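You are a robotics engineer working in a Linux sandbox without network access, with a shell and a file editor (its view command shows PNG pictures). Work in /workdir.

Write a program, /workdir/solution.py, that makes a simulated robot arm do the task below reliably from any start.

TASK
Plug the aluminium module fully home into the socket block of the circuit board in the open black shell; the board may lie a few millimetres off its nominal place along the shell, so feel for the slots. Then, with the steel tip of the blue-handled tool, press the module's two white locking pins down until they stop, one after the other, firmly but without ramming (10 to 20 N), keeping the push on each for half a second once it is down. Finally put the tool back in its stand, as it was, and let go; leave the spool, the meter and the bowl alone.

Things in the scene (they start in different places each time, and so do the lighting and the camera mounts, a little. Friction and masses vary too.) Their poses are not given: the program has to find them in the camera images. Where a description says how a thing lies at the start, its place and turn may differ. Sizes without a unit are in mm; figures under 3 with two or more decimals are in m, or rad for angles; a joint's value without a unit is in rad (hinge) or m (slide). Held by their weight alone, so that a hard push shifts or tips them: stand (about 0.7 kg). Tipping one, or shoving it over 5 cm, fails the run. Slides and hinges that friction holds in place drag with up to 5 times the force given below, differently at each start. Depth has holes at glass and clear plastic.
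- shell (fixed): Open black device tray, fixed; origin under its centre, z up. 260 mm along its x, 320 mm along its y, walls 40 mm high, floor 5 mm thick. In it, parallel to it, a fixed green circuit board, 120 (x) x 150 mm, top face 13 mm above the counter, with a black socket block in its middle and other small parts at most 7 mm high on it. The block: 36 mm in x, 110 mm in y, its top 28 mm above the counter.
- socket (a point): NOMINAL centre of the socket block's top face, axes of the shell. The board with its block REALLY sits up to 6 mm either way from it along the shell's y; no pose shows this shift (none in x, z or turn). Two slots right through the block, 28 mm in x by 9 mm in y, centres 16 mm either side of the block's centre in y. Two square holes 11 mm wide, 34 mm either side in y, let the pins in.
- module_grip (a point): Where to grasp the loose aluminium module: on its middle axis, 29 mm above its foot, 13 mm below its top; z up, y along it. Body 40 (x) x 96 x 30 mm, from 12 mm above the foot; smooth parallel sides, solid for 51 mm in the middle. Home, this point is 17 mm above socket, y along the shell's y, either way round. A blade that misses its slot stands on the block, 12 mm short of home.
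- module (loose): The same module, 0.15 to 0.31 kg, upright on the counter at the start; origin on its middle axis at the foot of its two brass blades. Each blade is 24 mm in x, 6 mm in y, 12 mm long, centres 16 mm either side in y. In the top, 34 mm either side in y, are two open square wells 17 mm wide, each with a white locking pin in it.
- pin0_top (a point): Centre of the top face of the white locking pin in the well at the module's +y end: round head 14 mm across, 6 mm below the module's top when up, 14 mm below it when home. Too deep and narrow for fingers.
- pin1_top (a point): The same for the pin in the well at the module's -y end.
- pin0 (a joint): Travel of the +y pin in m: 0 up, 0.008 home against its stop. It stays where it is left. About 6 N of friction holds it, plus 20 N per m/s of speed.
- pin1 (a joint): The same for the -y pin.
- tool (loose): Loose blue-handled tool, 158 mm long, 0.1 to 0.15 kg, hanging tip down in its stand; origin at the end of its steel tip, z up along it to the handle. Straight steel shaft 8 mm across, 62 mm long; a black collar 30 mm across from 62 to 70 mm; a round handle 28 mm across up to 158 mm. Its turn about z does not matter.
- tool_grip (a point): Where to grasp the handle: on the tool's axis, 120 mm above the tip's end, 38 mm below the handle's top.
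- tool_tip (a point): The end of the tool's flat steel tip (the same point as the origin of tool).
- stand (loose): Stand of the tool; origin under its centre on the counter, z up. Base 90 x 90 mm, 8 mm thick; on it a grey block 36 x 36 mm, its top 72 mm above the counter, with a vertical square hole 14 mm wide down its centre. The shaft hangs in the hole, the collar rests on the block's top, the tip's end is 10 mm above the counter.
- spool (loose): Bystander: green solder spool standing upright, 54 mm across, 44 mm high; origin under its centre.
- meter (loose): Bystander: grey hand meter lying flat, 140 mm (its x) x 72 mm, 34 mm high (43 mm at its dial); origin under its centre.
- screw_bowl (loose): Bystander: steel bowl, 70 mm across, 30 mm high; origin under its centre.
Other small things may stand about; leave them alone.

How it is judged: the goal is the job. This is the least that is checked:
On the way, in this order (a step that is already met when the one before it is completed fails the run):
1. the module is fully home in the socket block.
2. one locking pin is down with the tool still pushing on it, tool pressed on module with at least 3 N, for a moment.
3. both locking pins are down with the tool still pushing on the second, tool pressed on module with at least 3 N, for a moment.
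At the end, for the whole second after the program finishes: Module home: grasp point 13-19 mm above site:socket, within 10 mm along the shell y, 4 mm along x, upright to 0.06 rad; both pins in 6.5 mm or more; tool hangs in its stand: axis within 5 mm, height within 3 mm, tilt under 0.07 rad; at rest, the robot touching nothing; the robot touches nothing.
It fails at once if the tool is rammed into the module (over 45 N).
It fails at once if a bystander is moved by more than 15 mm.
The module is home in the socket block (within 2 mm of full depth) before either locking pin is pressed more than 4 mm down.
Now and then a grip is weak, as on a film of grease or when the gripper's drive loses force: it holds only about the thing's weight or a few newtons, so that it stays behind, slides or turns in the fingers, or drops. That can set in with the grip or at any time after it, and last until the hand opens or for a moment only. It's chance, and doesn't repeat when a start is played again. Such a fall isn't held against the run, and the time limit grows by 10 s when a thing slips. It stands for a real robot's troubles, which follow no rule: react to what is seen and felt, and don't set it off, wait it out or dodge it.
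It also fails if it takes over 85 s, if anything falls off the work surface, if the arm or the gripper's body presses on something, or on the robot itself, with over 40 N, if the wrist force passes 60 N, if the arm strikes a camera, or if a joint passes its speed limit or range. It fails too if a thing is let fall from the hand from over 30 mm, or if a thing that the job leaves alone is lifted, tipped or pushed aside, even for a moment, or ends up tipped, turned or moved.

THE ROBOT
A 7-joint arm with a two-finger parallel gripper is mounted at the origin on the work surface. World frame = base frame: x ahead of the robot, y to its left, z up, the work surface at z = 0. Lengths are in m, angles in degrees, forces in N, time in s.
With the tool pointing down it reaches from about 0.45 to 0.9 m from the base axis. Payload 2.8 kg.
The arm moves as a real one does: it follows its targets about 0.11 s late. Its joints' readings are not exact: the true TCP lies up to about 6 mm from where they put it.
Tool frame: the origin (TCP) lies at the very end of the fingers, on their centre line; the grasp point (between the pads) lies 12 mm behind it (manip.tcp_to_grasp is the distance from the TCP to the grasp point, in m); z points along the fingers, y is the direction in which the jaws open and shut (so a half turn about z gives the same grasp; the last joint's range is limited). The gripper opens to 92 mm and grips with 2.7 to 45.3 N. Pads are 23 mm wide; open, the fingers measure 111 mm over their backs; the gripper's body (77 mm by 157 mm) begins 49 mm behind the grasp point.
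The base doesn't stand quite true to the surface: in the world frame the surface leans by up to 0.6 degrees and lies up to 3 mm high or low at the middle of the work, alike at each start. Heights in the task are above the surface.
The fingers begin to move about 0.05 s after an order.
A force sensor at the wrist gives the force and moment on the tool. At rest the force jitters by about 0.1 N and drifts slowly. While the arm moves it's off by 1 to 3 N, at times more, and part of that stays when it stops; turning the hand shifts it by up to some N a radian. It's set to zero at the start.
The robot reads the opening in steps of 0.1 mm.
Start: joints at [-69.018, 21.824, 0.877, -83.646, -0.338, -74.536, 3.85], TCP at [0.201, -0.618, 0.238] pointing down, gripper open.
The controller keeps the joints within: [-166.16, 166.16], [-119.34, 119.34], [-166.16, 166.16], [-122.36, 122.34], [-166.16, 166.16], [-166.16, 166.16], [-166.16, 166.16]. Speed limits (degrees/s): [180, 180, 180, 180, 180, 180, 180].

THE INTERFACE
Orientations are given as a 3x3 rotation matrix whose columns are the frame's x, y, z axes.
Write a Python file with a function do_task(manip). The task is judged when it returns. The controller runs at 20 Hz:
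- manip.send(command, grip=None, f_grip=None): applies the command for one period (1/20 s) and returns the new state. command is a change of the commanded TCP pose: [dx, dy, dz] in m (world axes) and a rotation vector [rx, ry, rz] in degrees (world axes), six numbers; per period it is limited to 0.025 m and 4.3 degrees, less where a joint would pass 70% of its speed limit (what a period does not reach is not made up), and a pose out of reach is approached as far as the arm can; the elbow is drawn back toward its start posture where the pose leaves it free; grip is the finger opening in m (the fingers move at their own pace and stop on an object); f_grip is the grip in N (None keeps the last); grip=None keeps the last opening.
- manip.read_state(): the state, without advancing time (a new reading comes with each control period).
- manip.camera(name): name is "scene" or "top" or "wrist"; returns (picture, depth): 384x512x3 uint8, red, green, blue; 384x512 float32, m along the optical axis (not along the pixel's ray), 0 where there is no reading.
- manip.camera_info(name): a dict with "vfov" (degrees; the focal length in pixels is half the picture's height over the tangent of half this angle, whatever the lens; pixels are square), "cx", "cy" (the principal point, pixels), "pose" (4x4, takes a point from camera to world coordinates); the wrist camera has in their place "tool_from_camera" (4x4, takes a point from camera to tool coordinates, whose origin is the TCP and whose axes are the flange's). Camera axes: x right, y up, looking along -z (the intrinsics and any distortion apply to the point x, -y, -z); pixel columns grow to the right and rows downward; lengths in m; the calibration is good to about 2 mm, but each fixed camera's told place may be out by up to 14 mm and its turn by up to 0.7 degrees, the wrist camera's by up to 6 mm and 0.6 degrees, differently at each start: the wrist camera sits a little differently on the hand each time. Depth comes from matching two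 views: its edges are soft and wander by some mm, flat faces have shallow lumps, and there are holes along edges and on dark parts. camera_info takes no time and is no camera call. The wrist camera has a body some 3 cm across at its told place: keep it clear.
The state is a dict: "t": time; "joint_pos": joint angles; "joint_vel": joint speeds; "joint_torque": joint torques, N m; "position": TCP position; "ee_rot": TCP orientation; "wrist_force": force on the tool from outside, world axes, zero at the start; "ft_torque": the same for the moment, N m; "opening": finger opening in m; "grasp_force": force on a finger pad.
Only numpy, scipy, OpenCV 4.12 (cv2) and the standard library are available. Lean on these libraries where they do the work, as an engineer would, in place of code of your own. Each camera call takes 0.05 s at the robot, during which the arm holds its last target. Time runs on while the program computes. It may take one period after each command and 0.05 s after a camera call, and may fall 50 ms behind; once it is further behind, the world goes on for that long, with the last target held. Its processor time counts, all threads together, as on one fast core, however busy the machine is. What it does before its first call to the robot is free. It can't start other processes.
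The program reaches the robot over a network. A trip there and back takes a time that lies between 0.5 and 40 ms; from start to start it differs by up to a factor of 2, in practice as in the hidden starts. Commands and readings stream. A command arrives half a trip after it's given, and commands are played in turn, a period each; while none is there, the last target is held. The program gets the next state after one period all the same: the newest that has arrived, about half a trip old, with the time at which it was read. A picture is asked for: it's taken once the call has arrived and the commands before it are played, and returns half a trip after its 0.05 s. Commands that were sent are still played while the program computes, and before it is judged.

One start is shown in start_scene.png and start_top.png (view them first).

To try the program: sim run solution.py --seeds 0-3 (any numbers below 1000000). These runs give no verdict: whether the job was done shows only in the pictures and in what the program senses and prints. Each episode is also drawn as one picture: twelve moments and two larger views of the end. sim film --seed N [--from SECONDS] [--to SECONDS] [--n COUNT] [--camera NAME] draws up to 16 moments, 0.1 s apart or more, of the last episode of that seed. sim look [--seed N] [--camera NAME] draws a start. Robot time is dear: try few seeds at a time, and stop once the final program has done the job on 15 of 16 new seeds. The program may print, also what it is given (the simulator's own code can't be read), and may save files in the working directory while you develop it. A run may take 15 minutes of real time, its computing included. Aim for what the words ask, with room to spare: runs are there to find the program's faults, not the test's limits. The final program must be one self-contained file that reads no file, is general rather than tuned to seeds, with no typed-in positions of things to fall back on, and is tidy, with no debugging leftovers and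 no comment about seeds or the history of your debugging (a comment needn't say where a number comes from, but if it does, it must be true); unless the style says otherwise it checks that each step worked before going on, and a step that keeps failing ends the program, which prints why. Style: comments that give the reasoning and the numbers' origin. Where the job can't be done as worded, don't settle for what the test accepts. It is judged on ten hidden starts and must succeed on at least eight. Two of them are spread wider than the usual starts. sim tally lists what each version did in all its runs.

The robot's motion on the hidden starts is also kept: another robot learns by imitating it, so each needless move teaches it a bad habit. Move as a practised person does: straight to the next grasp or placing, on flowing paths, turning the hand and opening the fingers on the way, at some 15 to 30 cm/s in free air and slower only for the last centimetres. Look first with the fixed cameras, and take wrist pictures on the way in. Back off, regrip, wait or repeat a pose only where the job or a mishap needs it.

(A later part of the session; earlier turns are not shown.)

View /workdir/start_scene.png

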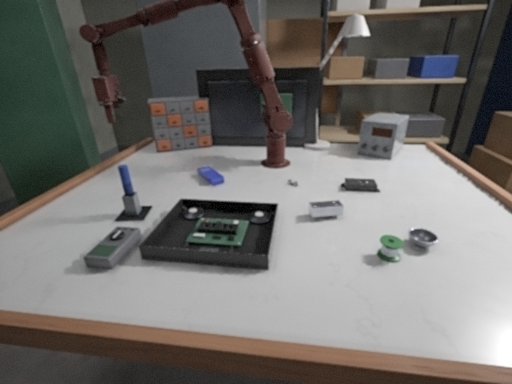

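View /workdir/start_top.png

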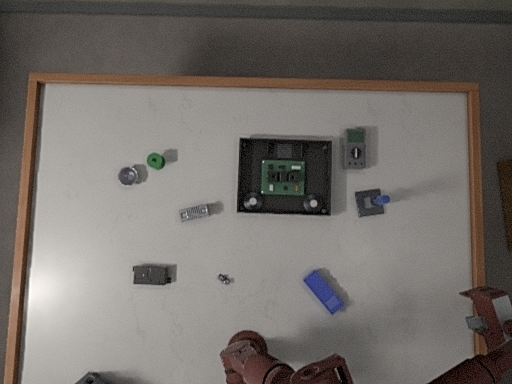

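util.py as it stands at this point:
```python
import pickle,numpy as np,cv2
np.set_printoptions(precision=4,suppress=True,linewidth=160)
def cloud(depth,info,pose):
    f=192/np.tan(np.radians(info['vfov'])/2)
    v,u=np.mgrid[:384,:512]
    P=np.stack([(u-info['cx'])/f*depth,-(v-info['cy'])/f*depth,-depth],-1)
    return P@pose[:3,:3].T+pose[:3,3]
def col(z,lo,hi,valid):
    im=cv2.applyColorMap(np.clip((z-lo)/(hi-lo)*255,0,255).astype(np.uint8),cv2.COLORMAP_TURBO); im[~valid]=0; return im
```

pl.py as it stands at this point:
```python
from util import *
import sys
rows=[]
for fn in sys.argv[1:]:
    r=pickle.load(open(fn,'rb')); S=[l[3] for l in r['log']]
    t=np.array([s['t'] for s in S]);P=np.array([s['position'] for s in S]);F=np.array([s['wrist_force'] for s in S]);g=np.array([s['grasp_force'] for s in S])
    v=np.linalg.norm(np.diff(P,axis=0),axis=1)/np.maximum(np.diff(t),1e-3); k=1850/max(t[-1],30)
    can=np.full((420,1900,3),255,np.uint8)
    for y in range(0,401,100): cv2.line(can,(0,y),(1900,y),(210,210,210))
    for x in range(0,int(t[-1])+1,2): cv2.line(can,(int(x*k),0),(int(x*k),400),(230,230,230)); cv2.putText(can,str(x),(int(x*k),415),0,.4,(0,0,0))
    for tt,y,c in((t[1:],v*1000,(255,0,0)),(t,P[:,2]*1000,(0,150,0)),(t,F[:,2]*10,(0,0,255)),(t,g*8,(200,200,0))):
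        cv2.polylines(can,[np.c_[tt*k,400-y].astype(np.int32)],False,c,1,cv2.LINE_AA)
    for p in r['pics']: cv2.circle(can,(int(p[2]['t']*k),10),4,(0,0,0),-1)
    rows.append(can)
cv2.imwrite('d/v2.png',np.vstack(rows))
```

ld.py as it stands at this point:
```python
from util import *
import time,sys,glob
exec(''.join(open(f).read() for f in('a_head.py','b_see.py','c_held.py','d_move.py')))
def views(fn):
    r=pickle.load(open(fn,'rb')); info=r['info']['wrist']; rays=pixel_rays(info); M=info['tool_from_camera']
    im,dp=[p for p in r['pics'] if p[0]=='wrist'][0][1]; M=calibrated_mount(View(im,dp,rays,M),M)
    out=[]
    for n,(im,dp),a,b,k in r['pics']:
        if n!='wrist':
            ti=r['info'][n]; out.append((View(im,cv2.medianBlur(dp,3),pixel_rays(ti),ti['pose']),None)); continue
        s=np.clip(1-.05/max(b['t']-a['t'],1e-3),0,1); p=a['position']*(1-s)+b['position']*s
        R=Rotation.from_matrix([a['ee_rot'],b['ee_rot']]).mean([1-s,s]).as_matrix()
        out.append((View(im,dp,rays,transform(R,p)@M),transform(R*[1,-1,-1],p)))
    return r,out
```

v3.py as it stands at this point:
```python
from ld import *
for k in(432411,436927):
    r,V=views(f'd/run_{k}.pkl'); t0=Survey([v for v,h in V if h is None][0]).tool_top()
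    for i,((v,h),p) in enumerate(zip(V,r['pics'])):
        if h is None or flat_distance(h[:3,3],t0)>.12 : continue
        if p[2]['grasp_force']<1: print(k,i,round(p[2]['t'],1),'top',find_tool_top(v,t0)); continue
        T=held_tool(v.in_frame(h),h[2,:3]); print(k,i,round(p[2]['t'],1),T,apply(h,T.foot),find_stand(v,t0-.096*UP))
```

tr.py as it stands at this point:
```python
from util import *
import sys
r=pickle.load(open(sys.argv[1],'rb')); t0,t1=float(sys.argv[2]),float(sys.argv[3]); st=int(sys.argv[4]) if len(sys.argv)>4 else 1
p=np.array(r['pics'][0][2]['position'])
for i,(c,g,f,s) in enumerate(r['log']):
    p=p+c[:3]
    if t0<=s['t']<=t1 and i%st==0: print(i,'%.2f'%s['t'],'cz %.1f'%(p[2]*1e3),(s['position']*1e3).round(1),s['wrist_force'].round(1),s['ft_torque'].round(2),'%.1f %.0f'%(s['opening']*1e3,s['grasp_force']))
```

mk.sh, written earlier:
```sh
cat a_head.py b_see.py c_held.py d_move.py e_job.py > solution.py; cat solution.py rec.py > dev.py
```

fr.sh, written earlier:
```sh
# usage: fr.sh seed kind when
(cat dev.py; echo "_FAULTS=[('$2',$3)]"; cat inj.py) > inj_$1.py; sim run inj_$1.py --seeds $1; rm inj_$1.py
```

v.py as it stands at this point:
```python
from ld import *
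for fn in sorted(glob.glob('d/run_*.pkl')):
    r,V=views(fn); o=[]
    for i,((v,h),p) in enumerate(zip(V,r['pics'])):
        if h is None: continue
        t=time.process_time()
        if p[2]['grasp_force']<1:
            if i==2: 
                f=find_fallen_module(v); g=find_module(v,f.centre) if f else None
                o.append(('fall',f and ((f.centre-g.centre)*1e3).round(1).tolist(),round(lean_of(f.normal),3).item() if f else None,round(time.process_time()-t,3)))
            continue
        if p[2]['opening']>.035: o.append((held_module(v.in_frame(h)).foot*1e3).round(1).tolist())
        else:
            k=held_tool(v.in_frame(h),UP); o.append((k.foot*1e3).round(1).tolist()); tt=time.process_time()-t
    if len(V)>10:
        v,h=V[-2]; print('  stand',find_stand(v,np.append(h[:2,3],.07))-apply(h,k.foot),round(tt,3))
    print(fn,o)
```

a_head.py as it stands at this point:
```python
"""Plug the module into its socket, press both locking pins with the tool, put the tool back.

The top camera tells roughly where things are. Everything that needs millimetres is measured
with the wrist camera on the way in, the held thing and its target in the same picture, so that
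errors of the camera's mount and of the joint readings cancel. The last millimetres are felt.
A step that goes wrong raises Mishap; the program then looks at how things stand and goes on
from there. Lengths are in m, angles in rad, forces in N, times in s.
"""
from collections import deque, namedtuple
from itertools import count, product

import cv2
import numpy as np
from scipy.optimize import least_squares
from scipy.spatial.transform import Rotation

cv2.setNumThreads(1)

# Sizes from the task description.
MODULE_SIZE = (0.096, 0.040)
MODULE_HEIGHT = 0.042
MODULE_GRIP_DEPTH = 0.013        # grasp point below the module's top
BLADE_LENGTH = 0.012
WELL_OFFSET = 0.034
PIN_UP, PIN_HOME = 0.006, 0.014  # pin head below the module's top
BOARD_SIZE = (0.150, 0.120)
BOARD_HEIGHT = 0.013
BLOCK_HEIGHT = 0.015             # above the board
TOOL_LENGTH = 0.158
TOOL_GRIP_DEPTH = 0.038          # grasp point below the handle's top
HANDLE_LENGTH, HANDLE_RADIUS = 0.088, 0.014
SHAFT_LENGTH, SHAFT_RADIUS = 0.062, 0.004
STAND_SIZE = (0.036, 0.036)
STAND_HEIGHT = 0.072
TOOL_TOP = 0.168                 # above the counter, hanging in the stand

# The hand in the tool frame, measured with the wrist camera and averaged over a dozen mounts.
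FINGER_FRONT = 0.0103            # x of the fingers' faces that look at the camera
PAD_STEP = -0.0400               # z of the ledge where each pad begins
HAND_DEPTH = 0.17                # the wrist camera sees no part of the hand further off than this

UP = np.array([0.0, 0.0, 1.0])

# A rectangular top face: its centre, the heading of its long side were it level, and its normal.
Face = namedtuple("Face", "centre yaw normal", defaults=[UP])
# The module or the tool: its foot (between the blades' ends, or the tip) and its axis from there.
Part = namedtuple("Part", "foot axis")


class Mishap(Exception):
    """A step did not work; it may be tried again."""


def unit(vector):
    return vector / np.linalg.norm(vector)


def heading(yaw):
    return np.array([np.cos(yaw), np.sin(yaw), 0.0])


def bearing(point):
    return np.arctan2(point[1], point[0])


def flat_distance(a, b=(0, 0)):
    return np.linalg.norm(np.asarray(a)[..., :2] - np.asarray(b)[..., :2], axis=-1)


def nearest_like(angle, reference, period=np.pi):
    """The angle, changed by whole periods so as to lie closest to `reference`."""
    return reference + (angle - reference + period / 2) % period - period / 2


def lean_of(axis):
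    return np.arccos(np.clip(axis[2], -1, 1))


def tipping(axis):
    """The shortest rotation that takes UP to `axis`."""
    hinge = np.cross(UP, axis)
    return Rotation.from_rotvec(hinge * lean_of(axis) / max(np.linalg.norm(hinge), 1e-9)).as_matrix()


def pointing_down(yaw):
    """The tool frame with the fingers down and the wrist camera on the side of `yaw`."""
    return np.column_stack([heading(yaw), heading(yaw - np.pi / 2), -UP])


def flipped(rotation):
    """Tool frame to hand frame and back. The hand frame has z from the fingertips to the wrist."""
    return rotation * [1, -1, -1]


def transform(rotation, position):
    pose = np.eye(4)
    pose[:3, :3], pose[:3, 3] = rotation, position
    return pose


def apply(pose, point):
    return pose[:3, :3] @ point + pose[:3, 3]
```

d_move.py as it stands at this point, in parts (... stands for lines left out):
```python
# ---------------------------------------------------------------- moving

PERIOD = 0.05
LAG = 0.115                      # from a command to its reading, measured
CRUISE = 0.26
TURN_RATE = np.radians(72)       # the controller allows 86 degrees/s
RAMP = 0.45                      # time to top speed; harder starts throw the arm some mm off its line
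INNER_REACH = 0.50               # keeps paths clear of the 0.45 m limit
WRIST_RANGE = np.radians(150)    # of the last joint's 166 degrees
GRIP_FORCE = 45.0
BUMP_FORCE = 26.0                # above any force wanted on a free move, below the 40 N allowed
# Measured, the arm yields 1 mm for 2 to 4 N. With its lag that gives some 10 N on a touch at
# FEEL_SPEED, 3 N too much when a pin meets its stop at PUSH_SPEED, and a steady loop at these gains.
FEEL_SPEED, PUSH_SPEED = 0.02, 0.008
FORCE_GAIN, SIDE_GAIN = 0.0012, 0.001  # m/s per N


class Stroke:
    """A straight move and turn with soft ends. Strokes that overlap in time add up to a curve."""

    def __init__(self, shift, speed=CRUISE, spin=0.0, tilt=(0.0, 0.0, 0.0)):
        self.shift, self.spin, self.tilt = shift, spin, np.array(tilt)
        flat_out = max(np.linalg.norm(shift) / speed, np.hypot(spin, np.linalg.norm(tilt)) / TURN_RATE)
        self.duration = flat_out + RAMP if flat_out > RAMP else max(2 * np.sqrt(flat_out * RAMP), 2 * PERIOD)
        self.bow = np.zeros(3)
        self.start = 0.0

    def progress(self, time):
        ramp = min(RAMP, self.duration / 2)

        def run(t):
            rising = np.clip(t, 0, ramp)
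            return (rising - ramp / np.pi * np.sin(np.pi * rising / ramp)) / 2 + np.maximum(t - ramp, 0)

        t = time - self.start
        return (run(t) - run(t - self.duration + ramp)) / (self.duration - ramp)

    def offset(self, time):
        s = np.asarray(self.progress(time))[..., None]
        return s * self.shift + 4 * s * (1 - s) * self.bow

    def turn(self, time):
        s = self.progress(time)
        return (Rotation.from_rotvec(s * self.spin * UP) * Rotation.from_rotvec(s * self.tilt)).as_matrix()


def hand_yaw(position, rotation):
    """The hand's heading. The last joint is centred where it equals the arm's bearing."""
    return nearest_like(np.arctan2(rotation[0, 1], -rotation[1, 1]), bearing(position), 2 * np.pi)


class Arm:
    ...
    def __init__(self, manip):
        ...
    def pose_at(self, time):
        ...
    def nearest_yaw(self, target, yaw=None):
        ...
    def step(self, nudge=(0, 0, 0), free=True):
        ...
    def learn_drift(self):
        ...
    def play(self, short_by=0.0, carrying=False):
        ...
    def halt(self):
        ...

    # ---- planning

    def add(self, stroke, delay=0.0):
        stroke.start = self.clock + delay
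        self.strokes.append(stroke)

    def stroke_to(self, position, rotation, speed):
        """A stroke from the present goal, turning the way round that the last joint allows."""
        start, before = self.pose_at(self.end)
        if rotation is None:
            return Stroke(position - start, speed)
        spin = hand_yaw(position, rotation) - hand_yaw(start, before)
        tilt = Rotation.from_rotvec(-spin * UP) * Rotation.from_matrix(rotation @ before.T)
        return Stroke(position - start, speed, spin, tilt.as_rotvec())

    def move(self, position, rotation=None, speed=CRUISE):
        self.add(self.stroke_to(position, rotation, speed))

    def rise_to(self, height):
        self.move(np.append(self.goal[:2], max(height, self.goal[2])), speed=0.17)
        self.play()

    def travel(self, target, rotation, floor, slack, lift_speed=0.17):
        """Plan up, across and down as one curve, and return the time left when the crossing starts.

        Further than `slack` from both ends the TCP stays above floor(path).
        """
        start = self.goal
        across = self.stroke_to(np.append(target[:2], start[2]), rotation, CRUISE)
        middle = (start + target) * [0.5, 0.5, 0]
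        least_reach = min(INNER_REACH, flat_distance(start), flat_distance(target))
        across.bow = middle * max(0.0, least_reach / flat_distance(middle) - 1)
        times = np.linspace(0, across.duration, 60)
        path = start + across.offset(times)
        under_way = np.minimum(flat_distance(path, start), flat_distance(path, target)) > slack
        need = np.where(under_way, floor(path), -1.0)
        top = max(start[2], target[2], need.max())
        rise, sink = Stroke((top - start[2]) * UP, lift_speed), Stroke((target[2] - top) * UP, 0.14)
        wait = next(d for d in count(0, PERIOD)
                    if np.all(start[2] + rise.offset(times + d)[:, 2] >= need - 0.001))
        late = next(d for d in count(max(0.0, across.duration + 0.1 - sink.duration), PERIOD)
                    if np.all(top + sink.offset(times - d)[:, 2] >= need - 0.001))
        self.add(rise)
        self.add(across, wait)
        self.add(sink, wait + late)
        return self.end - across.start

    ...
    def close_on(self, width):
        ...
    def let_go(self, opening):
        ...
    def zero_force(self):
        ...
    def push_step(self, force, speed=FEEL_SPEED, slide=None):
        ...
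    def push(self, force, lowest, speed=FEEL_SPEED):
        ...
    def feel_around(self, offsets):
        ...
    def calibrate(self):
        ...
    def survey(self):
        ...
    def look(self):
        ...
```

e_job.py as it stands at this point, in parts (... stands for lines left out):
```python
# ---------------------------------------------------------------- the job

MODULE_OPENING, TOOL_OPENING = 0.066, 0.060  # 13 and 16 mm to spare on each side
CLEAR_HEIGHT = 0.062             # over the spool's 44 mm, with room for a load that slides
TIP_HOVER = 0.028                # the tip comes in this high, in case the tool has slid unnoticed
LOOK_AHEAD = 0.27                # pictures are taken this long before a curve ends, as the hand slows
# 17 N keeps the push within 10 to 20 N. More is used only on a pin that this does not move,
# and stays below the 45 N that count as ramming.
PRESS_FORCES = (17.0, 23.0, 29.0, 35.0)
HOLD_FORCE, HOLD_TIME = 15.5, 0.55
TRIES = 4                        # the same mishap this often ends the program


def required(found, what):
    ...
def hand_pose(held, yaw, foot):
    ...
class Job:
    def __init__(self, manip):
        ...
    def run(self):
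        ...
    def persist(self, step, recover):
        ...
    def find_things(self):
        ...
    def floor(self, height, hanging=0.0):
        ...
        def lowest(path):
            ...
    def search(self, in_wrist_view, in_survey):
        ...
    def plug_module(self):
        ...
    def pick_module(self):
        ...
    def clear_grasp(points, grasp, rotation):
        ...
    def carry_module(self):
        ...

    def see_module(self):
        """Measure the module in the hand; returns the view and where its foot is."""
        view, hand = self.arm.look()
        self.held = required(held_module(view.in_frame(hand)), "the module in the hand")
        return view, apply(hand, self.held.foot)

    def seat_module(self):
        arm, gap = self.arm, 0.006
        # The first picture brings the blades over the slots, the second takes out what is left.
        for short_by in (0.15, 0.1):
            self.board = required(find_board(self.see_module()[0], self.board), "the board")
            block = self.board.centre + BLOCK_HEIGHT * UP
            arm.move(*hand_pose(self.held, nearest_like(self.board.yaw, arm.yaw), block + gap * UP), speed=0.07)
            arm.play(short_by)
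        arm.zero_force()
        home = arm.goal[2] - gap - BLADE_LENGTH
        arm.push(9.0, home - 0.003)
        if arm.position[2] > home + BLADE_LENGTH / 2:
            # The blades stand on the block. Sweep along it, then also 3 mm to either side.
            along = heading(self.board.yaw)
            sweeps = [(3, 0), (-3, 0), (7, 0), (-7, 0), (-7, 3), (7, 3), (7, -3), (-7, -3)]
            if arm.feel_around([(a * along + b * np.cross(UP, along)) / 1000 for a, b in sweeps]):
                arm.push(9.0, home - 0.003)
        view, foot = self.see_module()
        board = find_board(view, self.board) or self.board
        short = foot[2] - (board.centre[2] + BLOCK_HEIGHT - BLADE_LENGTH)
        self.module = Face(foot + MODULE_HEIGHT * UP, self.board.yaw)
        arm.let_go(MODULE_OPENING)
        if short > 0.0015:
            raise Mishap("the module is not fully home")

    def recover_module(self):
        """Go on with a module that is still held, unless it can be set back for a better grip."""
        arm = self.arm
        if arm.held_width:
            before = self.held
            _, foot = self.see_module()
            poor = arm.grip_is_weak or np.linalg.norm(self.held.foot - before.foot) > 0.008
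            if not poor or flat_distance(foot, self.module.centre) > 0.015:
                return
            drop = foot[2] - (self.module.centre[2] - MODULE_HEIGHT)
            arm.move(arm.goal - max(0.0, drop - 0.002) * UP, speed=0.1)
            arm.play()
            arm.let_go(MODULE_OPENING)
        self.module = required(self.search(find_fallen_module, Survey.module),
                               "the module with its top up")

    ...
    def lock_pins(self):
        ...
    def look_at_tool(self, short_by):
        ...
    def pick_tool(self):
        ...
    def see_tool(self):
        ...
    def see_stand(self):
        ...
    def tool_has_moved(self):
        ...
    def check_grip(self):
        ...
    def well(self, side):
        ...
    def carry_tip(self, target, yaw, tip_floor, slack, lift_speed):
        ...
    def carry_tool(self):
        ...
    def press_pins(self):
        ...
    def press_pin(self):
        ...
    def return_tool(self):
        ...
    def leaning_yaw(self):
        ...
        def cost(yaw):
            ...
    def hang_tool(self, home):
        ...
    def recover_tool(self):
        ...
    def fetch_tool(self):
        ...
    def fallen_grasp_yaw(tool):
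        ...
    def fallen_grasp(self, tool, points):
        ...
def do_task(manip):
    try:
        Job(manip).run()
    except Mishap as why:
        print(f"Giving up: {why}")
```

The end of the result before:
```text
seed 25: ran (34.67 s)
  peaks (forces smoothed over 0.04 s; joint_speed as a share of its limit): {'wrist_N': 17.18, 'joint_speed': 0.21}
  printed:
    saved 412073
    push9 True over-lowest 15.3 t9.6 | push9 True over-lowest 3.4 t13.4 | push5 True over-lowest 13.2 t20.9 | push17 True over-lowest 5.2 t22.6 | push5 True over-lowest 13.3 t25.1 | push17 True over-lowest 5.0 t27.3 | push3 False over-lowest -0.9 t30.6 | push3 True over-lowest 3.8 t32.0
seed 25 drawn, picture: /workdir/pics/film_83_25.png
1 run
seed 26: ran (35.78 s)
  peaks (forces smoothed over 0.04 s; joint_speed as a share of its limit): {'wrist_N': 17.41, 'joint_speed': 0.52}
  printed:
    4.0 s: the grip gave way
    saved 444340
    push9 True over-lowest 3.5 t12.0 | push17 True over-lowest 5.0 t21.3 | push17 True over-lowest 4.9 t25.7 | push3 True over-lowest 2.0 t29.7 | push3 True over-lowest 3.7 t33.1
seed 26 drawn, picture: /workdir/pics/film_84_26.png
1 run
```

```bash
cd /workdir; sed -i 's/FINGER_FRONT = 0.0103/FINGER_FRONT = 0.0112/; s/PAD_STEP = -0.0400/PAD_STEP = -0.0391/; s/averaged over a dozen mounts/averaged over some fifty mounts/' a_head.py; sh mk.sh; rm d/run_*.pkl; for s in 114 137 116 113; do sim run dev.py --seeds $s | grep -v 'drawn\|1 run'; done; cat > j.py <<'E'
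from util import *
import glob,os
for fn in sorted(glob.glob('d/run_*.pkl'),key=os.path.getmtime):
    r=pickle.load(open(fn,'rb')); J=np.array([l[3]['joint_pos'] for l in r['log']]); P=np.array([l[3]['position'] for l in r['log']]); Z=np.array([l[3]['ee_rot'][2,2] for l in r['log']])
    print(fn,np.abs(J).max(0).round(),'rmin',np.hypot(P[:,0],P[:,1]).min().round(3),'tilt',np.degrees(np.arccos(-Z)).max().round(1))
E
python3 j.py; python3 pl.py $(ls -tr d/run_*.pkl)
```

View /workdir/d/v2.png

```text
seed 114: ran (31.52 s)
  peaks (forces smoothed over 0.04 s; joint_speed as a share of its limit): {'wrist_N': 18.2, 'joint_speed': 0.33}
  printed:
    saved 439238
    push9 True over-lowest 3.2 t10.6 | push17 True over-lowest 4.2 t19.8 | push17 True over-lowest 4.0 t24.0 | push3 False over-lowest -0.1 t27.5 | push3 True over-lowest 3.1 t28.9
seed 137: ran (29.35 s)
  peaks (forces smoothed over 0.04 s; joint_speed as a share of its limit): {'wrist_N': 17.92, 'joint_speed': 0.41}
  printed:
    saved 409410
    push9 True over-lowest 3.4 t8.2 | push17 True over-lowest 1.9 t17.1 | push17 True over-lowest 4.0 t21.6 | push3 False over-lowest -0.1 t25.2 | push3 True over-lowest 3.0 t26.7
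seed 116: ran (29.07 s)
  peaks (forces smoothed over 0.04 s; joint_speed as a share of its limit): {'wrist_N': 16.79, 'joint_speed': 0.27}
  printed:
    saved 454790
    push9 True over-lowest 3.1 t8.4 | push17 True over-lowest 3.6 t17.2 | push17 True over-lowest 3.4 t21.5 | push3 False over-lowest -0.1 t25.0 | push3 True over-lowest 3.0 t26.5
seed 113: ran (31.23 s)
  peaks (forces smoothed over 0.04 s; joint_speed as a share of its limit): {'wrist_N': 18.18, 'joint_speed': 0.54}
  printed:
    saved 426188
    push9 True over-lowest 3.4 t10.1 | push17 True over-lowest 5.5 t19.8 | push17 True over-lowest 5.3 t23.7 | push3 False over-lowest -1.0 t27.2 | push3 True over-lowest 4.0 t28.6
d/run_439238.pkl [ 69.  22.  27. 120.   8.  75. 162.] rmin 0.419 tilt 0.6
d/run_409410.pkl [ 69.  28.  11. 122.   5.  75. 126.] rmin 0.423 tilt 0.6
d/run_454790.pkl [ 69.  26.  14. 122.   2.  75. 127.] rmin 0.448 tilt 0.6
d/run_426188.pkl [ 69.  38.  29. 122.  16.  75.  92.] rmin 0.395 tilt 0.7
```

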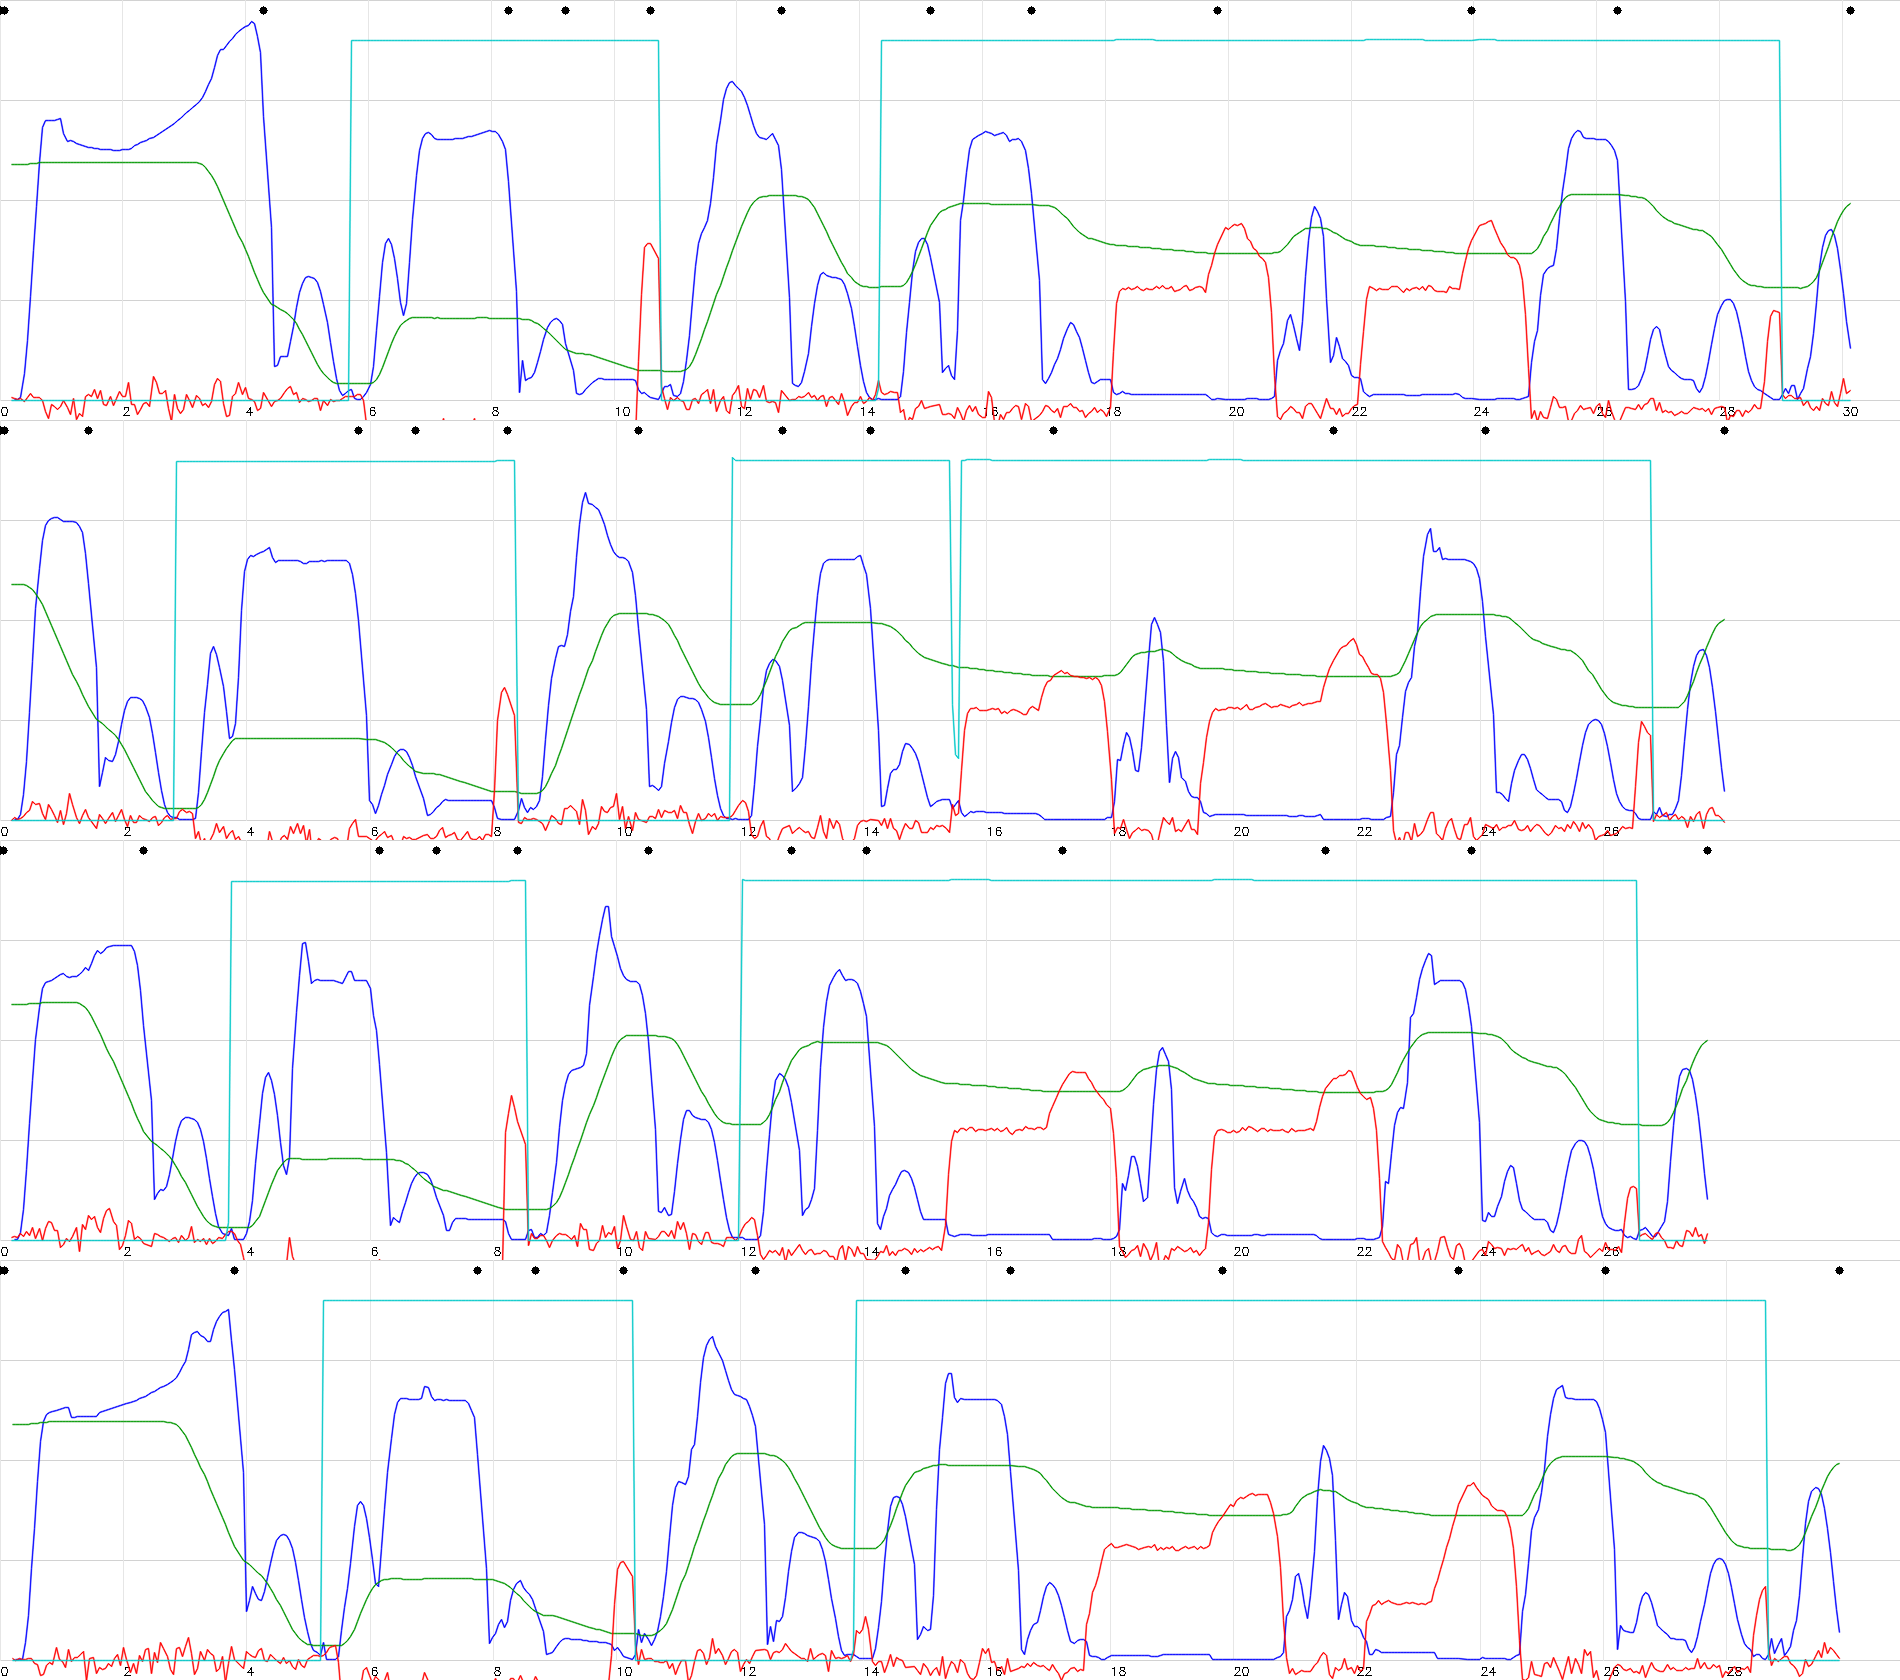

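```bash
cd /workdir; python3 - <<'E'
s=open('d_move.py').read()
a=s.index('class Stroke'); b=s.index('    def progress')
s=s[:a]+'''class Stroke:
    """A move and turn with soft ends. Strokes that overlap in time add up to one flowing curve.

    `way` is a straight shift, or a row of offsets to pass through.
    """

    def __init__(self, way, speed=CRUISE, spin=0.0, tilt=(0.0, 0.0, 0.0)):
        self.way, self.spin, self.tilt = np.vstack([np.zeros(3), way]), spin, np.array(tilt)
        self.lengths = np.append(0.0, np.cumsum(np.linalg.norm(np.diff(self.way, axis=0), axis=1)))
        flat_out = max(self.lengths[-1] / speed, np.hypot(spin, np.linalg.norm(tilt)) / TURN_RATE)
        self.duration = flat_out + RAMP if flat_out > RAMP else max(2 * np.sqrt(flat_out * RAMP), 2 * PERIOD)
        self.start = 0.0

'''+s[b:]
s=s.replace('''        s = np.asarray(self.progress(time))[..., None]
        return s * self.shift + 4 * s * (1 - s) * self.bow
''','''        gone = self.progress(time) * self.lengths[-1]
        return np.stack([np.interp(gone, self.lengths, axis) for axis in self.way.T], axis=-1)
''')
s=s.replace('''def hand_yaw''','''def level_way(start, target):
    """Offsets from `start` to over `target`: straight, but bent round the base as far as needed."""
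    s = np.linspace(0, 1, 41)[1:]
    straight = (start + s[:, None] * (target - start)) * [1, 1, 0]
    reach = flat_distance(start) + s * (flat_distance(target) - flat_distance(start))
    angle = bearing(start) + s * (bearing(target) - bearing(start))
    arc = np.column_stack([reach * np.cos(angle), reach * np.sin(angle), 0 * s])
    least = min(INNER_REACH, flat_distance(start), flat_distance(target)) - 0.005
    ways = (straight + bend * (arc - straight) for bend in np.linspace(0, 1, 11))
    return next(way for way in ways if flat_distance(way).min() >= least) - start * [1, 1, 0]


def hand_yaw''',1)
a=s.index('    def stroke_to'); b=s.index('    def rise_to')
s=s[:a]+'''    def turn_to(self, position, rotation):
        """Spin and tilt from the present goal, the way round that the last joint allows."""
        spin = hand_yaw(position, rotation) - self.yaw
        tilt = Rotation.from_rotvec(-spin * UP) * Rotation.from_matrix(rotation @ self.pose_at(self.end)[1].T)
        return spin, tilt.as_rotvec()

    def move(self, position, rotation=None, speed=CRUISE):
        turn = () if rotation is None else self.turn_to(position, rotation)
        self.add(Stroke(position - self.goal, speed, *turn))

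'''+s[b:]
a=s.index('        across = self.stroke_to'); b=s.index('        times = np.linspace(0, across')
s=s[:a]+'''        across = Stroke(level_way(start, target), CRUISE, *self.turn_to(target, rotation))
'''+s[b:]
s=s.replace("WRIST_RANGE = np.radians(150)    # of the last joint's 166 degrees","WRIST_RANGE = np.radians(140)    # of the last joint's 166 degrees; the elbow's swing takes the rest")
s=s.replace("INNER_REACH = 0.50 ","INNER_REACH = 0.48 ")
open('d_move.py','w').write(s)
s=open('e_job.py').read()
s=s.replace('LOOK_AHEAD = 0.27','LOOK_AHEAD = 0.22')
a=s.index('    def seat_module'); b=s.index('    def recover_module')
s=s[:a]+'''    def seat_module(self):
        arm, gap = self.arm, 0.006
        # The first picture brings the blades over the slots, the second takes out what is left.
        for short_by in (0.15, 0.1):
            self.board = required(find_board(self.see_module()[0], self.board), "the board")
            block = self.board.centre + BLOCK_HEIGHT * UP
            arm.move(*hand_pose(self.held, nearest_like(self.board.yaw, arm.yaw), block + gap * UP), speed=0.07)
            arm.play(short_by)
        arm.zero_force()
        borne = arm.push(SEAT_FORCE, arm.goal[2] - gap - BLADE_LENGTH - 0.003)
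        short = self.short_of_home()
        if borne and short > HOME_WITHIN:
            # The blades stand on the block. Sweep along it (in mm), then also 3 mm to either side.
            along, lowest = heading(self.board.yaw), arm.position[2] - short - 0.003
            sweeps = [(3, 0), (-3, 0), (7, 0), (-7, 0), (-7, 3), (7, 3), (7, -3), (-7, -3)]
            if arm.feel_around([(a * along + b * np.cross(UP, along)) / 1000 for a, b in sweeps]):
                arm.push(SEAT_FORCE, lowest)
            short = self.short_of_home()
        arm.let_go(MODULE_OPENING)
        if short > HOME_WITHIN:
            raise Mishap("the module is not fully home")

    def short_of_home(self):
        """How much deeper the module has to go, seen against the board. Notes where it stands."""
        view, foot = self.see_module()
        self.module = Face(foot + MODULE_HEIGHT * UP, self.board.yaw)
        board = find_board(view, self.board) or self.board
        return foot[2] - (board.centre[2] + BLOCK_HEIGHT - BLADE_LENGTH)

'''+s[b:]
s=s.replace('''            if not poor or flat_distance(foot, self.module.centre) > 0.015:
''','''            if not poor or flat_distance(foot, self.module.centre) > 0.015 or lean_of(self.module.normal) > 0.05:
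''')
s=s.replace('''# 17 N keeps''','''SEAT_FORCE = 9.0
HOME_WITHIN = 0.0015             # of the 2 mm allowed
# 17 N keeps''')
s=s.replace('''        Job(manip).run()
''','''        Job(manip).run()
        print("Done: the module is home, both pins are down, the tool is in its stand.")
''')
open('e_job.py','w').write(s)
E
cat >> rec.py <<'E'
_run = Job.run
def _inspect(job):
    _run(job); a = job.arm
    print("end t %.1f" % a.state["t"])
    a.travel(job.module.centre + .05*UP, pointing_down(a.nearest_yaw(job.module.centre, job.module.yaw)), job.floor(.1), .003); a.play(); a.halt()
    v = a.look()[0]; f = find_module(v, job.module); b = find_board(v, job.board); l = v.in_frame(frame_of(f))
    print("INSPECT pins", [round(-1e3*float(np.median(l.z[l.around((s*.034,0),.004)&(l.z<.02)])),1) for s in (-1,1)], "module-board", ((f.centre-b.centre)*1e3).round(1), "tilt %.3f" % np.linalg.norm(f.normal-UP))
Job.run = _inspect
E
sh mk.sh; rm d/run_*; sim run dev.py --seeds 113-114 | grep -v drawn; sh fr.sh 27 dropT 5.2; sh fr.sh 28 dropT 13.0; sh fr.sh 29 greaseM 0.5; python3 j.py
```

```text
seed 113: ran (34.18 s, 0.05 s of it while the program computed)
  peaks (forces smoothed over 0.04 s; joint_speed as a share of its limit): {'wrist_N': 17.74, 'joint_speed': 0.38}
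  printed:
    end t 30.5
    INSPECT pins [14.5, 14.2] module-board [ 0.7  0.  45.3] tilt 0.023
    Done: the module is home, both pins are down, the tool is in its stand.
    saved 426188
    push9 True over-lowest 3.3 t10.6 | push17 True over-lowest 5.4 t20.5 | push17 True over-lowest 5.2 t24.3 | push3 False over-lowest -1.0 t27.9 | push3 True over-lowest 4.1 t29.3
seed 114: ran (34.37 s, 0.06 s of it while the program computed)
  peaks (forces smoothed over 0.04 s; joint_speed as a share of its limit): {'wrist_N': 17.78, 'joint_speed': 0.25}
  printed:
    end t 30.8
    INSPECT pins [14.0, 14.0] module-board [-0.9 -0.4 45. ] tilt 0.018
    Done: the module is home, both pins are down, the tool is in its stand.
    saved 439238
    push9 True over-lowest 3.2 t11.1 | push17 True over-lowest 4.0 t20.4 | push17 True over-lowest 4.6 t24.4 | push3 False over-lowest -0.2 t28.1 | push3 True over-lowest 2.9 t29.5
2 run
seed 27: ran (45.65 s, 0.05 s of it while the program computed)
  peaks (forces smoothed over 0.04 s; joint_speed as a share of its limit): {'wrist_N': 17.27, 'joint_speed': 0.39}
  printed:
    18.0 s: the tool slides through the fingers
    end t 41.5
    INSPECT pins [14.0, 14.0] module-board [-1.2  0.7 45.2] tilt 0.019
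    Done: the module is home, both pins are down, the tool is in its stand.
    saved 431511
    push9 True over-lowest 3.3 t8.1 | push17 False over-lowest -0.2 t18.0 | push3 False over-lowest -0.3 t21.8 | push3 True over-lowest 3.4 t23.3 | push17 True over-lowest 4.9 t30.6 | push17 True over-lowest 4.8 t34.6 | push3 False over-lowest -0.2 t38.9 | push3 True over-lowest 3.4 t40.3
seed 27 drawn, picture: /workdir/pics/film_91_27.png
1 run
seed 28: ran (36.17 s)
  peaks (forces smoothed over 0.04 s; joint_speed as a share of its limit): {'wrist_N': 29.52, 'joint_speed': 0.23}
  printed:
    30.7 s: it slipped out of the fingers
    31.1 s: the hand bumped into something
    end t 32.6
    INSPECT pins [14.0, 14.1] module-board [-0.3 -0.9 45.1] tilt 0.013
    Done: the module is home, both pins are down, the tool is in its stand.
    saved 438329
    push9 True over-lowest 15.3 t10.0 | push9 True over-lowest 3.7 t13.3 | push17 True over-lowest 4.1 t22.8 | push17 True over-lowest 4.6 t26.6 | push3 False over-lowest -0.0 t30.4
seed 28 drawn, picture: /workdir/pics/film_92_28.png
1 run
seed 29: ran (32.63 s)
  peaks (forces smoothed over 0.04 s; joint_speed as a share of its limit): {'wrist_N': 17.4, 'joint_speed': 0.5}
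  printed:
    end t 28.9
    INSPECT pins [14.5, 14.1] module-board [-1.5  1.3 45.3] tilt 0.010
    Done: the module is home, both pins are down, the tool is in its stand.
    saved 445230
    push9 True over-lowest 1.9 t8.6 | push17 True over-lowest 5.1 t18.0 | push17 True over-lowest 4.9 t22.3 | push3 False over-lowest -0.1 t26.3 | push3 True over-lowest 3.9 t27.7
seed 29 drawn, picture: /workdir/pics/film_93_29.png
1 run
d/run_426188.pkl [ 69.  38.  28. 122.  16.  75.  92.] rmin 0.427 tilt 0.7
d/run_439238.pkl [ 69.  22.  27. 120.   8.  75. 133.] rmin 0.415 tilt 0.6
d/run_431511.pkl [ 69.  37.  10. 113.   6.  75. 137.] rmin 0.5 tilt 0.7
d/run_438329.pkl [ 69.  35.  25. 117.  13.  75. 108.] rmin 0.451 tilt 1.3
d/run_445230.pkl [ 69.  33.  14. 114.   7.  75. 141.] rmin 0.494 tilt 0.6
```

```bash
cd /workdir; cat > v3.py <<'E'
from ld import *
for fn in sorted(glob.glob('d/run_*.pkl')):
    r,V=views(fn); b=Survey([v for v,h in V if h is None][0]).board(); print(fn)
    for (v,h),p in zip(V,r['pics']):
        if h is None or p[2]['grasp_force']<1 or p[2]['opening']<.035: continue
        k=held_module(v.in_frame(h)); b=find_board(v,b); d=apply(h,k.foot)-b.centre; al=h[:3,0]
        print('  t %.1f'%p[2]['t'],(k.foot*1e3).round(1),k.axis[:2].round(3),(b.centre*1e3).round(1),'%.1f'%np.degrees(b.yaw),'foot-board hand frame',(d@h[:3,:3]*1e3).round(1), 'yawerr %.1f'%np.degrees(nearest_like(bearing(al),b.yaw)-b.yaw))
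E
python3 v3.py; python3 tr.py d/run_438329.pkl 8.2 13.4 2;  python3 tr.py d/run_438329.pkl 30.3 31.4
```

```text
d/run_426188.pkl
  t 8.1 [ -1.2  -0.5 -16.5] [0.007 0.016] [667.3 -29.2   6.7] 93.0 foot-board hand frame [-4.2  8.9 57.5] yawerr -0.9
  t 9.1 [ -1.1  -0.6 -16.5] [0.006 0.017] [668.4 -29.5   7. ] 92.9 foot-board hand frame [ 0.4 -0.4 24.2] yawerr 0.1
  t 10.6 [ -1.1  -0.7 -16.3] [0.003 0.018] [668.6 -29.3   6.8] 93.0 foot-board hand frame [1.6 2.1 3.7] yawerr -0.0
d/run_431511.pkl
  t 5.9 [ -2.4  -0.7 -18. ] [0.002 0.023] [700.2 -35.    6.4] 85.7 foot-board hand frame [ 5.1  6.2 56.2] yawerr 0.3
  t 6.8 [ -2.3  -0.4 -17.9] [-0.001  0.018] [700.4 -34.7   6.6] 85.7 foot-board hand frame [ 0.6  0.2 22.7] yawerr 0.2
  t 8.1 [ -2.4  -0.5 -17.8] [0.    0.021] [700.5 -34.5   6.5] 85.7 foot-board hand frame [0.2 0.3 3.6] yawerr 0.0
d/run_438329.pkl
  t 8.2 [  1.7   0.5 -15.6] [-0.005 -0.005] [630.5 -69.7   7. ] 78.5 foot-board hand frame [16.2 11.4 60.4] yawerr -1.1
  t 9.2 [  1.9   0.3 -15.6] [-0.006 -0.006] [630.1 -70.1   7.2] 78.3 foot-board hand frame [-0.   0.1 22.6] yawerr 0.2
  t 10.0 [  1.8   0.3 -15.4] [-0.003 -0.005] [630.  -70.3   7.2] 78.4 foot-board hand frame [-1.3 -3.2 15.4] yawerr -0.1
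  t 13.3 [  1.9   0.3 -15.5] [-0.007 -0.004] [630.  -70.4   7.2] 78.5 foot-board hand frame [-0.3 -1.6  3.7] yawerr -0.2
d/run_439238.pkl
  t 8.8 [ -0.3   0.7 -17.4] [ 0.003 -0.012] [487.9 -20.3   8.6] 95.3 foot-board hand frame [-12.   12.8  55.7] yawerr -0.2
  t 9.8 [ -0.3   0.5 -17.4] [ 0.002 -0.009] [488.4 -21.3   8.9] 95.5 foot-board hand frame [ 1.   0.7 22. ] yawerr 0.0
  t 11.1 [  0.    0.7 -17.2] [-0.006 -0.012] [488.5 -21.3   8.7] 95.2 foot-board hand frame [ 0.  -0.8  3.6] yawerr 0.5
d/run_445230.pkl
  t 6.2 [  0.3  -0.  -16.8] [-0.009 -0.003] [656.3  80.2   7.3] 84.7 foot-board hand frame [ 5.8 -4.4 55.9] yawerr 0.0
  t 7.0 [  0.4   0.1 -16.8] [-0.011 -0.003] [656.1  80.    7.6] 84.7 foot-board hand frame [-0.7  1.1 25. ] yawerr 0.1
  t 8.6 [  0.   -0.4 -15.1] [0.    0.011] [656.1  80.3   7.6] 84.6 foot-board hand frame [-0.2 -0.1  3.6] yawerr 0.1
160 8.36 cz 76.5 [623.4 -58.7  82.4] [-0.1 -0.  -3.1] [-0.06  0.02  0.  ] 39.9 45
162 8.46 cz 75.5 [624.3 -55.4  81.3] [ 0.7  0.3 -3.1] [ 0.19 -0.03  0.01] 39.9 45
164 8.56 cz 72.7 [625.1 -52.8  79.8] [ 0.5  0.6 -3.1] [ 0.1  -0.    0.02] 39.9 45
166 8.66 cz 67.8 [625.4 -55.5  77. ] [-0.3 -0.  -3.1] [ 0.01  0.01 -0.  ] 39.9 45
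168 8.76 cz 61.7 [626.1 -57.8  72.4] [ 0.2 -0.6 -2.5] [ 0.04 -0.   -0.  ] 39.9 45
170 8.86 cz 55.4 [627.1 -60.8  66.5] [-0.8  0.2 -3.2] [ 0.02 -0.    0.02] 39.9 45
172 8.96 cz 49.2 [628.  -64.4  60.1] [-0.5  0.8 -2.8] [-0.   -0.01  0.01] 39.9 45
174 9.06 cz 44.1 [628.8 -67.7  53.7] [-0.2  0.2 -3. ] [-0.    0.01  0.01] 39.9 45
176 9.16 cz 41.1 [629.4 -70.5  48.2] [ 0.4  0.1 -2.6] [0.02 0.   0.01] 39.9 45
178 9.34 cz 40.1 [630.3 -73.2  43.6] [-0.1  0.1 -2.8] [ 0.01 -0.    0.01] 39.9 45
180 9.44 cz 38.2 [630.6 -73.6  43.4] [-0.6 -0.2 -2.6] [-0.   -0.01 -0.01] 39.9 45
182 9.54 cz 36.2 [630.9 -74.   42.4] [-0.2 -0.4 -2.8] [0.01 0.02 0.  ] 39.9 45
184 9.64 cz 34.2 [631.3 -74.2  40.8] [ 0.4  0.2 -3.2] [ 0.02  0.01 -0.  ] 39.9 45
186 9.74 cz 32.2 [631.8 -74.   39. ] [-0.3  0.2 -3.1] [ 0.02 -0.01  0.01] 39.9 45
188 9.84 cz 30.9 [632.1 -73.9  38.1] [-1.6  0.4  5.6] [ 0.12  0.3  -0.  ] 39.9 45
190 9.94 cz 31.0 [632.6 -74.   38. ] [-2.2  0.4  8.2] [ 0.11  0.38 -0.01] 39.9 45
192 10.12 cz 31.5 [632.6 -74.   38. ] [-1.3  0.4  7.1] [0.08 0.31 0.02] 39.9 45
194 10.22 cz 32.3 [632.6 -74.   38. ] [-0.7 -0.3  6. ] [0.   0.12 0.  ] 39.9 45
196 10.32 cz 32.9 [632.5 -74.   38. ] [-0.1 -0.3  5.5] [-0.02 -0.01  0.01] 39.9 45
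198 10.42 cz 33.4 [632.5 -74.   38.1] [ 0.  -0.1  4.9] [-0.01 -0.01  0.01] 39.9 45
200 10.52 cz 33.9 [632.5 -74.   38.1] [ 0.1 -0.1  4.6] [ 0.01 -0.02  0.02] 39.9 45
202 10.62 cz 34.4 [632.4 -74.   38.1] [ 0.9 -0.1  3.7] [-0.01 -0.23 -0.01] 39.9 45
204 10.72 cz 34.8 [631.5 -73.8  38.1] [ 1.  -0.4  3.8] [-0.01 -0.18  0.01] 39.9 45
206 10.82 cz 35.1 [630.8 -73.7  38.1] [ 1.  -0.2  3.2] [-0.01 -0.17  0.02] 39.9 45
208 10.92 cz 35.4 [630.3 -73.5  38.1] [ 1.1 -0.1  2.9] [ 0.01 -0.16  0.01] 39.9 45
210 11.02 cz 35.7 [629.9 -73.6  38.1] [ 0.7 -0.2  3.2] [ 0.08 -0.16 -0.  ] 39.9 45
212 11.12 cz 36.0 [629.5 -73.5  38.2] [ 0.4 -0.5  2.7] [-0.02 -0.14  0.01] 39.9 45
214 11.22 cz 36.2 [629.1 -73.3  38.2] [ 0.6 -0.1  2.2] [-0.01 -0.13 -0.01] 39.9 45
216 11.32 cz 36.3 [628.9 -73.2  38.2] [ 0.7 -0.1  1.9] [-0.01 -0.12  0.01] 39.9 45
218 11.42 cz 36.5 [628.6 -72.8  38.2] [ 0.3 -0.4  1.6] [-0.1  -0.06 -0.01] 39.9 45
220 11.52 cz 36.1 [628.2 -70.3  38. ] [-0.1 -0.1 -1.1] [ 0.02  0.   -0.  ] 39.9 45
222 11.62 cz 35.3 [628.3 -69.2  38. ] [-0.  -0.3 -2.6] [-0.15  0.01 -0.02] 39.9 45
224 11.72 cz 34.5 [628.4 -68.9  38.3] [-0.4 -2.2 -2.3] [-0.26 -0.    0.02] 39.9 45
226 11.82 cz 33.7 [629.4 -66.3  38.3] [ 0.3 -0.  -0.7] [0.   0.02 0.01] 39.9 45
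228 11.92 cz 33.6 [630.7 -65.3  38.3] [-0.3  1.   0.8] [ 0.18  0.08 -0.01] 39.9 45
230 12.02 cz 33.7 [631.2 -66.1  38.3] [-0.4  1.   2. ] [ 0.22  0.09 -0.01] 39.9 45
232 12.12 cz 33.9 [631.3 -67.8  38.2] [0.1 1.4 2.4] [0.24 0.01 0.01] 39.9 45
234 12.22 cz 34.1 [631.  -70.2  37.9] [ 0.2 -0.2 -2.1] [ 0.01 -0.03  0.01] 39.9 45
236 12.32 cz 33.3 [630.2 -72.8  37. ] [ 0.1  0.5 -2. ] [ 0.31 -0.03  0.03] 39.9 45
238 12.42 cz 32.5 [630.6 -72.9  36.5] [ 0.3  2.7 -2.4] [ 0.52 -0.03 -0.  ] 39.9 45
240 12.52 cz 31.7 [631.2 -73.1  35.9] [ 0.3  3.9 -2.1] [ 0.78 -0.05 -0.03] 39.9 45
242 12.62 cz 30.9 [631.4 -73.2  35.2] [ 1.   5.6 -2.1] [ 1.08 -0.2  -0.02] 39.9 45
244 12.72 cz 28.9 [631.4 -73.2  34.5] [ 1.   6.5 -1.7] [ 1.23 -0.18 -0.04] 39.9 45
246 12.82 cz 26.9 [631.4 -73.1  32.4] [ 1.1  5.4 -2.2] [ 0.94 -0.22 -0.03] 39.9 45
248 12.92 cz 24.9 [631.  -73.   29.5] [ 0.5  4.8 -2.5] [ 0.87 -0.18 -0.04] 39.9 45
250 13.02 cz 22.9 [631.1 -73.   27.7] [ 0.7  5.1 -2.1] [ 1.   -0.17 -0.01] 39.9 45
252 13.12 cz 20.9 [631.4 -73.1  26.4] [0.4 5.7 2.2] [ 1.01 -0.03 -0.05] 39.9 45
254 13.22 cz 20.5 [631.4 -73.1  26.3] [-0.3  5.8  6.9] [ 1.1   0.18 -0.05] 39.9 45
256 13.32 cz 20.7 [631.4 -73.1  26.3] [-1.2  5.5  7.2] [ 1.07  0.35 -0.05] 39.9 45
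585 30.31 cz 167.6 [ 381.6 -248.3  173.3] [-0.2  0.1 -0.8] [ 0.03 -0.    0.  ] 27.0 45
586 30.36 cz 166.6 [ 381.6 -248.2  172.3] [-0.4  0.1 -0.4] [ 0.02 -0.01 -0.01] 27.0 45
587 30.41 cz 166.5 [ 381.6 -248.3  171.4] [-0.2 -0.2  0.4] [ 0.04  0.01 -0.01] 28.1 0
588 30.46 cz 166.2 [ 381.9 -248.4  170.8] [ 0.8 -0.3  0.2] [ 0.03 -0.01  0.01] 29.3 0
589 30.51 cz 165.3 [ 381.9 -248.4  170.4] [ 0.1 -0.2  0.4] [ 0.03 -0.    0.  ] 29.8 0
590 30.56 cz 163.6 [ 381.9 -248.3  169.9] [ 0.  -0.1  1.3] [ 0.04 -0.02  0.01] 29.9 0
591 30.61 cz 161.2 [ 382.  -248.3  169.1] [-0.1  0.1  0.9] [ 0.02  0.01 -0.03] 29.9 0
592 30.66 cz 157.8 [ 382.  -248.2  167.7] [0.1 0.1 1.8] [0.02 0.01 0.01] 28.1 0
593 30.71 cz 153.7 [ 382.  -248.1  165.5] [ 0.7 -0.8  1.1] [0.03 0.   0.02] 20.0 0
594 30.76 cz 150.9 [ 381.8 -248.3  163.3] [-4.   2.4 17.6] [0.4  0.68 0.01] 15.5 9
595 30.81 cz 149.2 [ 383.3 -250.6  163.2] [-4.5  0.6 26.2] [0.31 0.71 0.  ] 13.9 13
596 30.86 cz 148.6 [ 384.8 -252.2  163.2] [-4.6  3.  26.8] [ 0.56  0.87 -0.  ] 13.4 13
597 30.91 cz 148.6 [ 385.4 -253.8  163.2] [-3.4  3.  26.6] [0.56 0.6  0.01] 13.2 14
598 30.96 cz 148.6 [ 386. -254.  163.] [-3.7  2.9 28.9] [ 0.61  0.68 -0.  ] 13.2 15
599 31.01 cz 148.6 [ 386.6 -253.6  162.9] [-3.6  3.  29.1] [ 0.51  0.75 -0.02] 13.2 15
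600 31.06 cz 148.7 [ 386.6 -253.9  162.9] [-3.8  3.4 29.1] [ 0.58  0.63 -0.01] 13.2 15
601 31.11 cz 159.2 [ 386.7 -254.1  162.9] [-2.2  2.9 27.4] [0.56 0.38 0.02] 15.0 14
602 31.16 cz 159.2 [ 388.2 -253.7  162.9] [ 0.4  0.1 20.5] [-0.    0.08 -0.  ] 23.5 10
603 31.21 cz 159.2 [ 389.7 -254.3  163.3] [ 0.1 -0.7  9.7] [0.03 0.09 0.03] 34.8 5
604 31.26 cz 159.2 [ 388.6 -254.7  163.4] [ 1.1 -0.2  6.7] [0.06 0.04 0.  ] 47.2 3
605 31.31 cz 159.2 [ 386.2 -254.2  162.9] [-0.3  0.5  6.4] [0.13 0.25 0.  ] 55.5 3
606 31.36 cz 159.2 [ 386.1 -254.5  162.8] [0.3 0.2 5.9] [ 0.11  0.1  -0.01] 58.4 3
```

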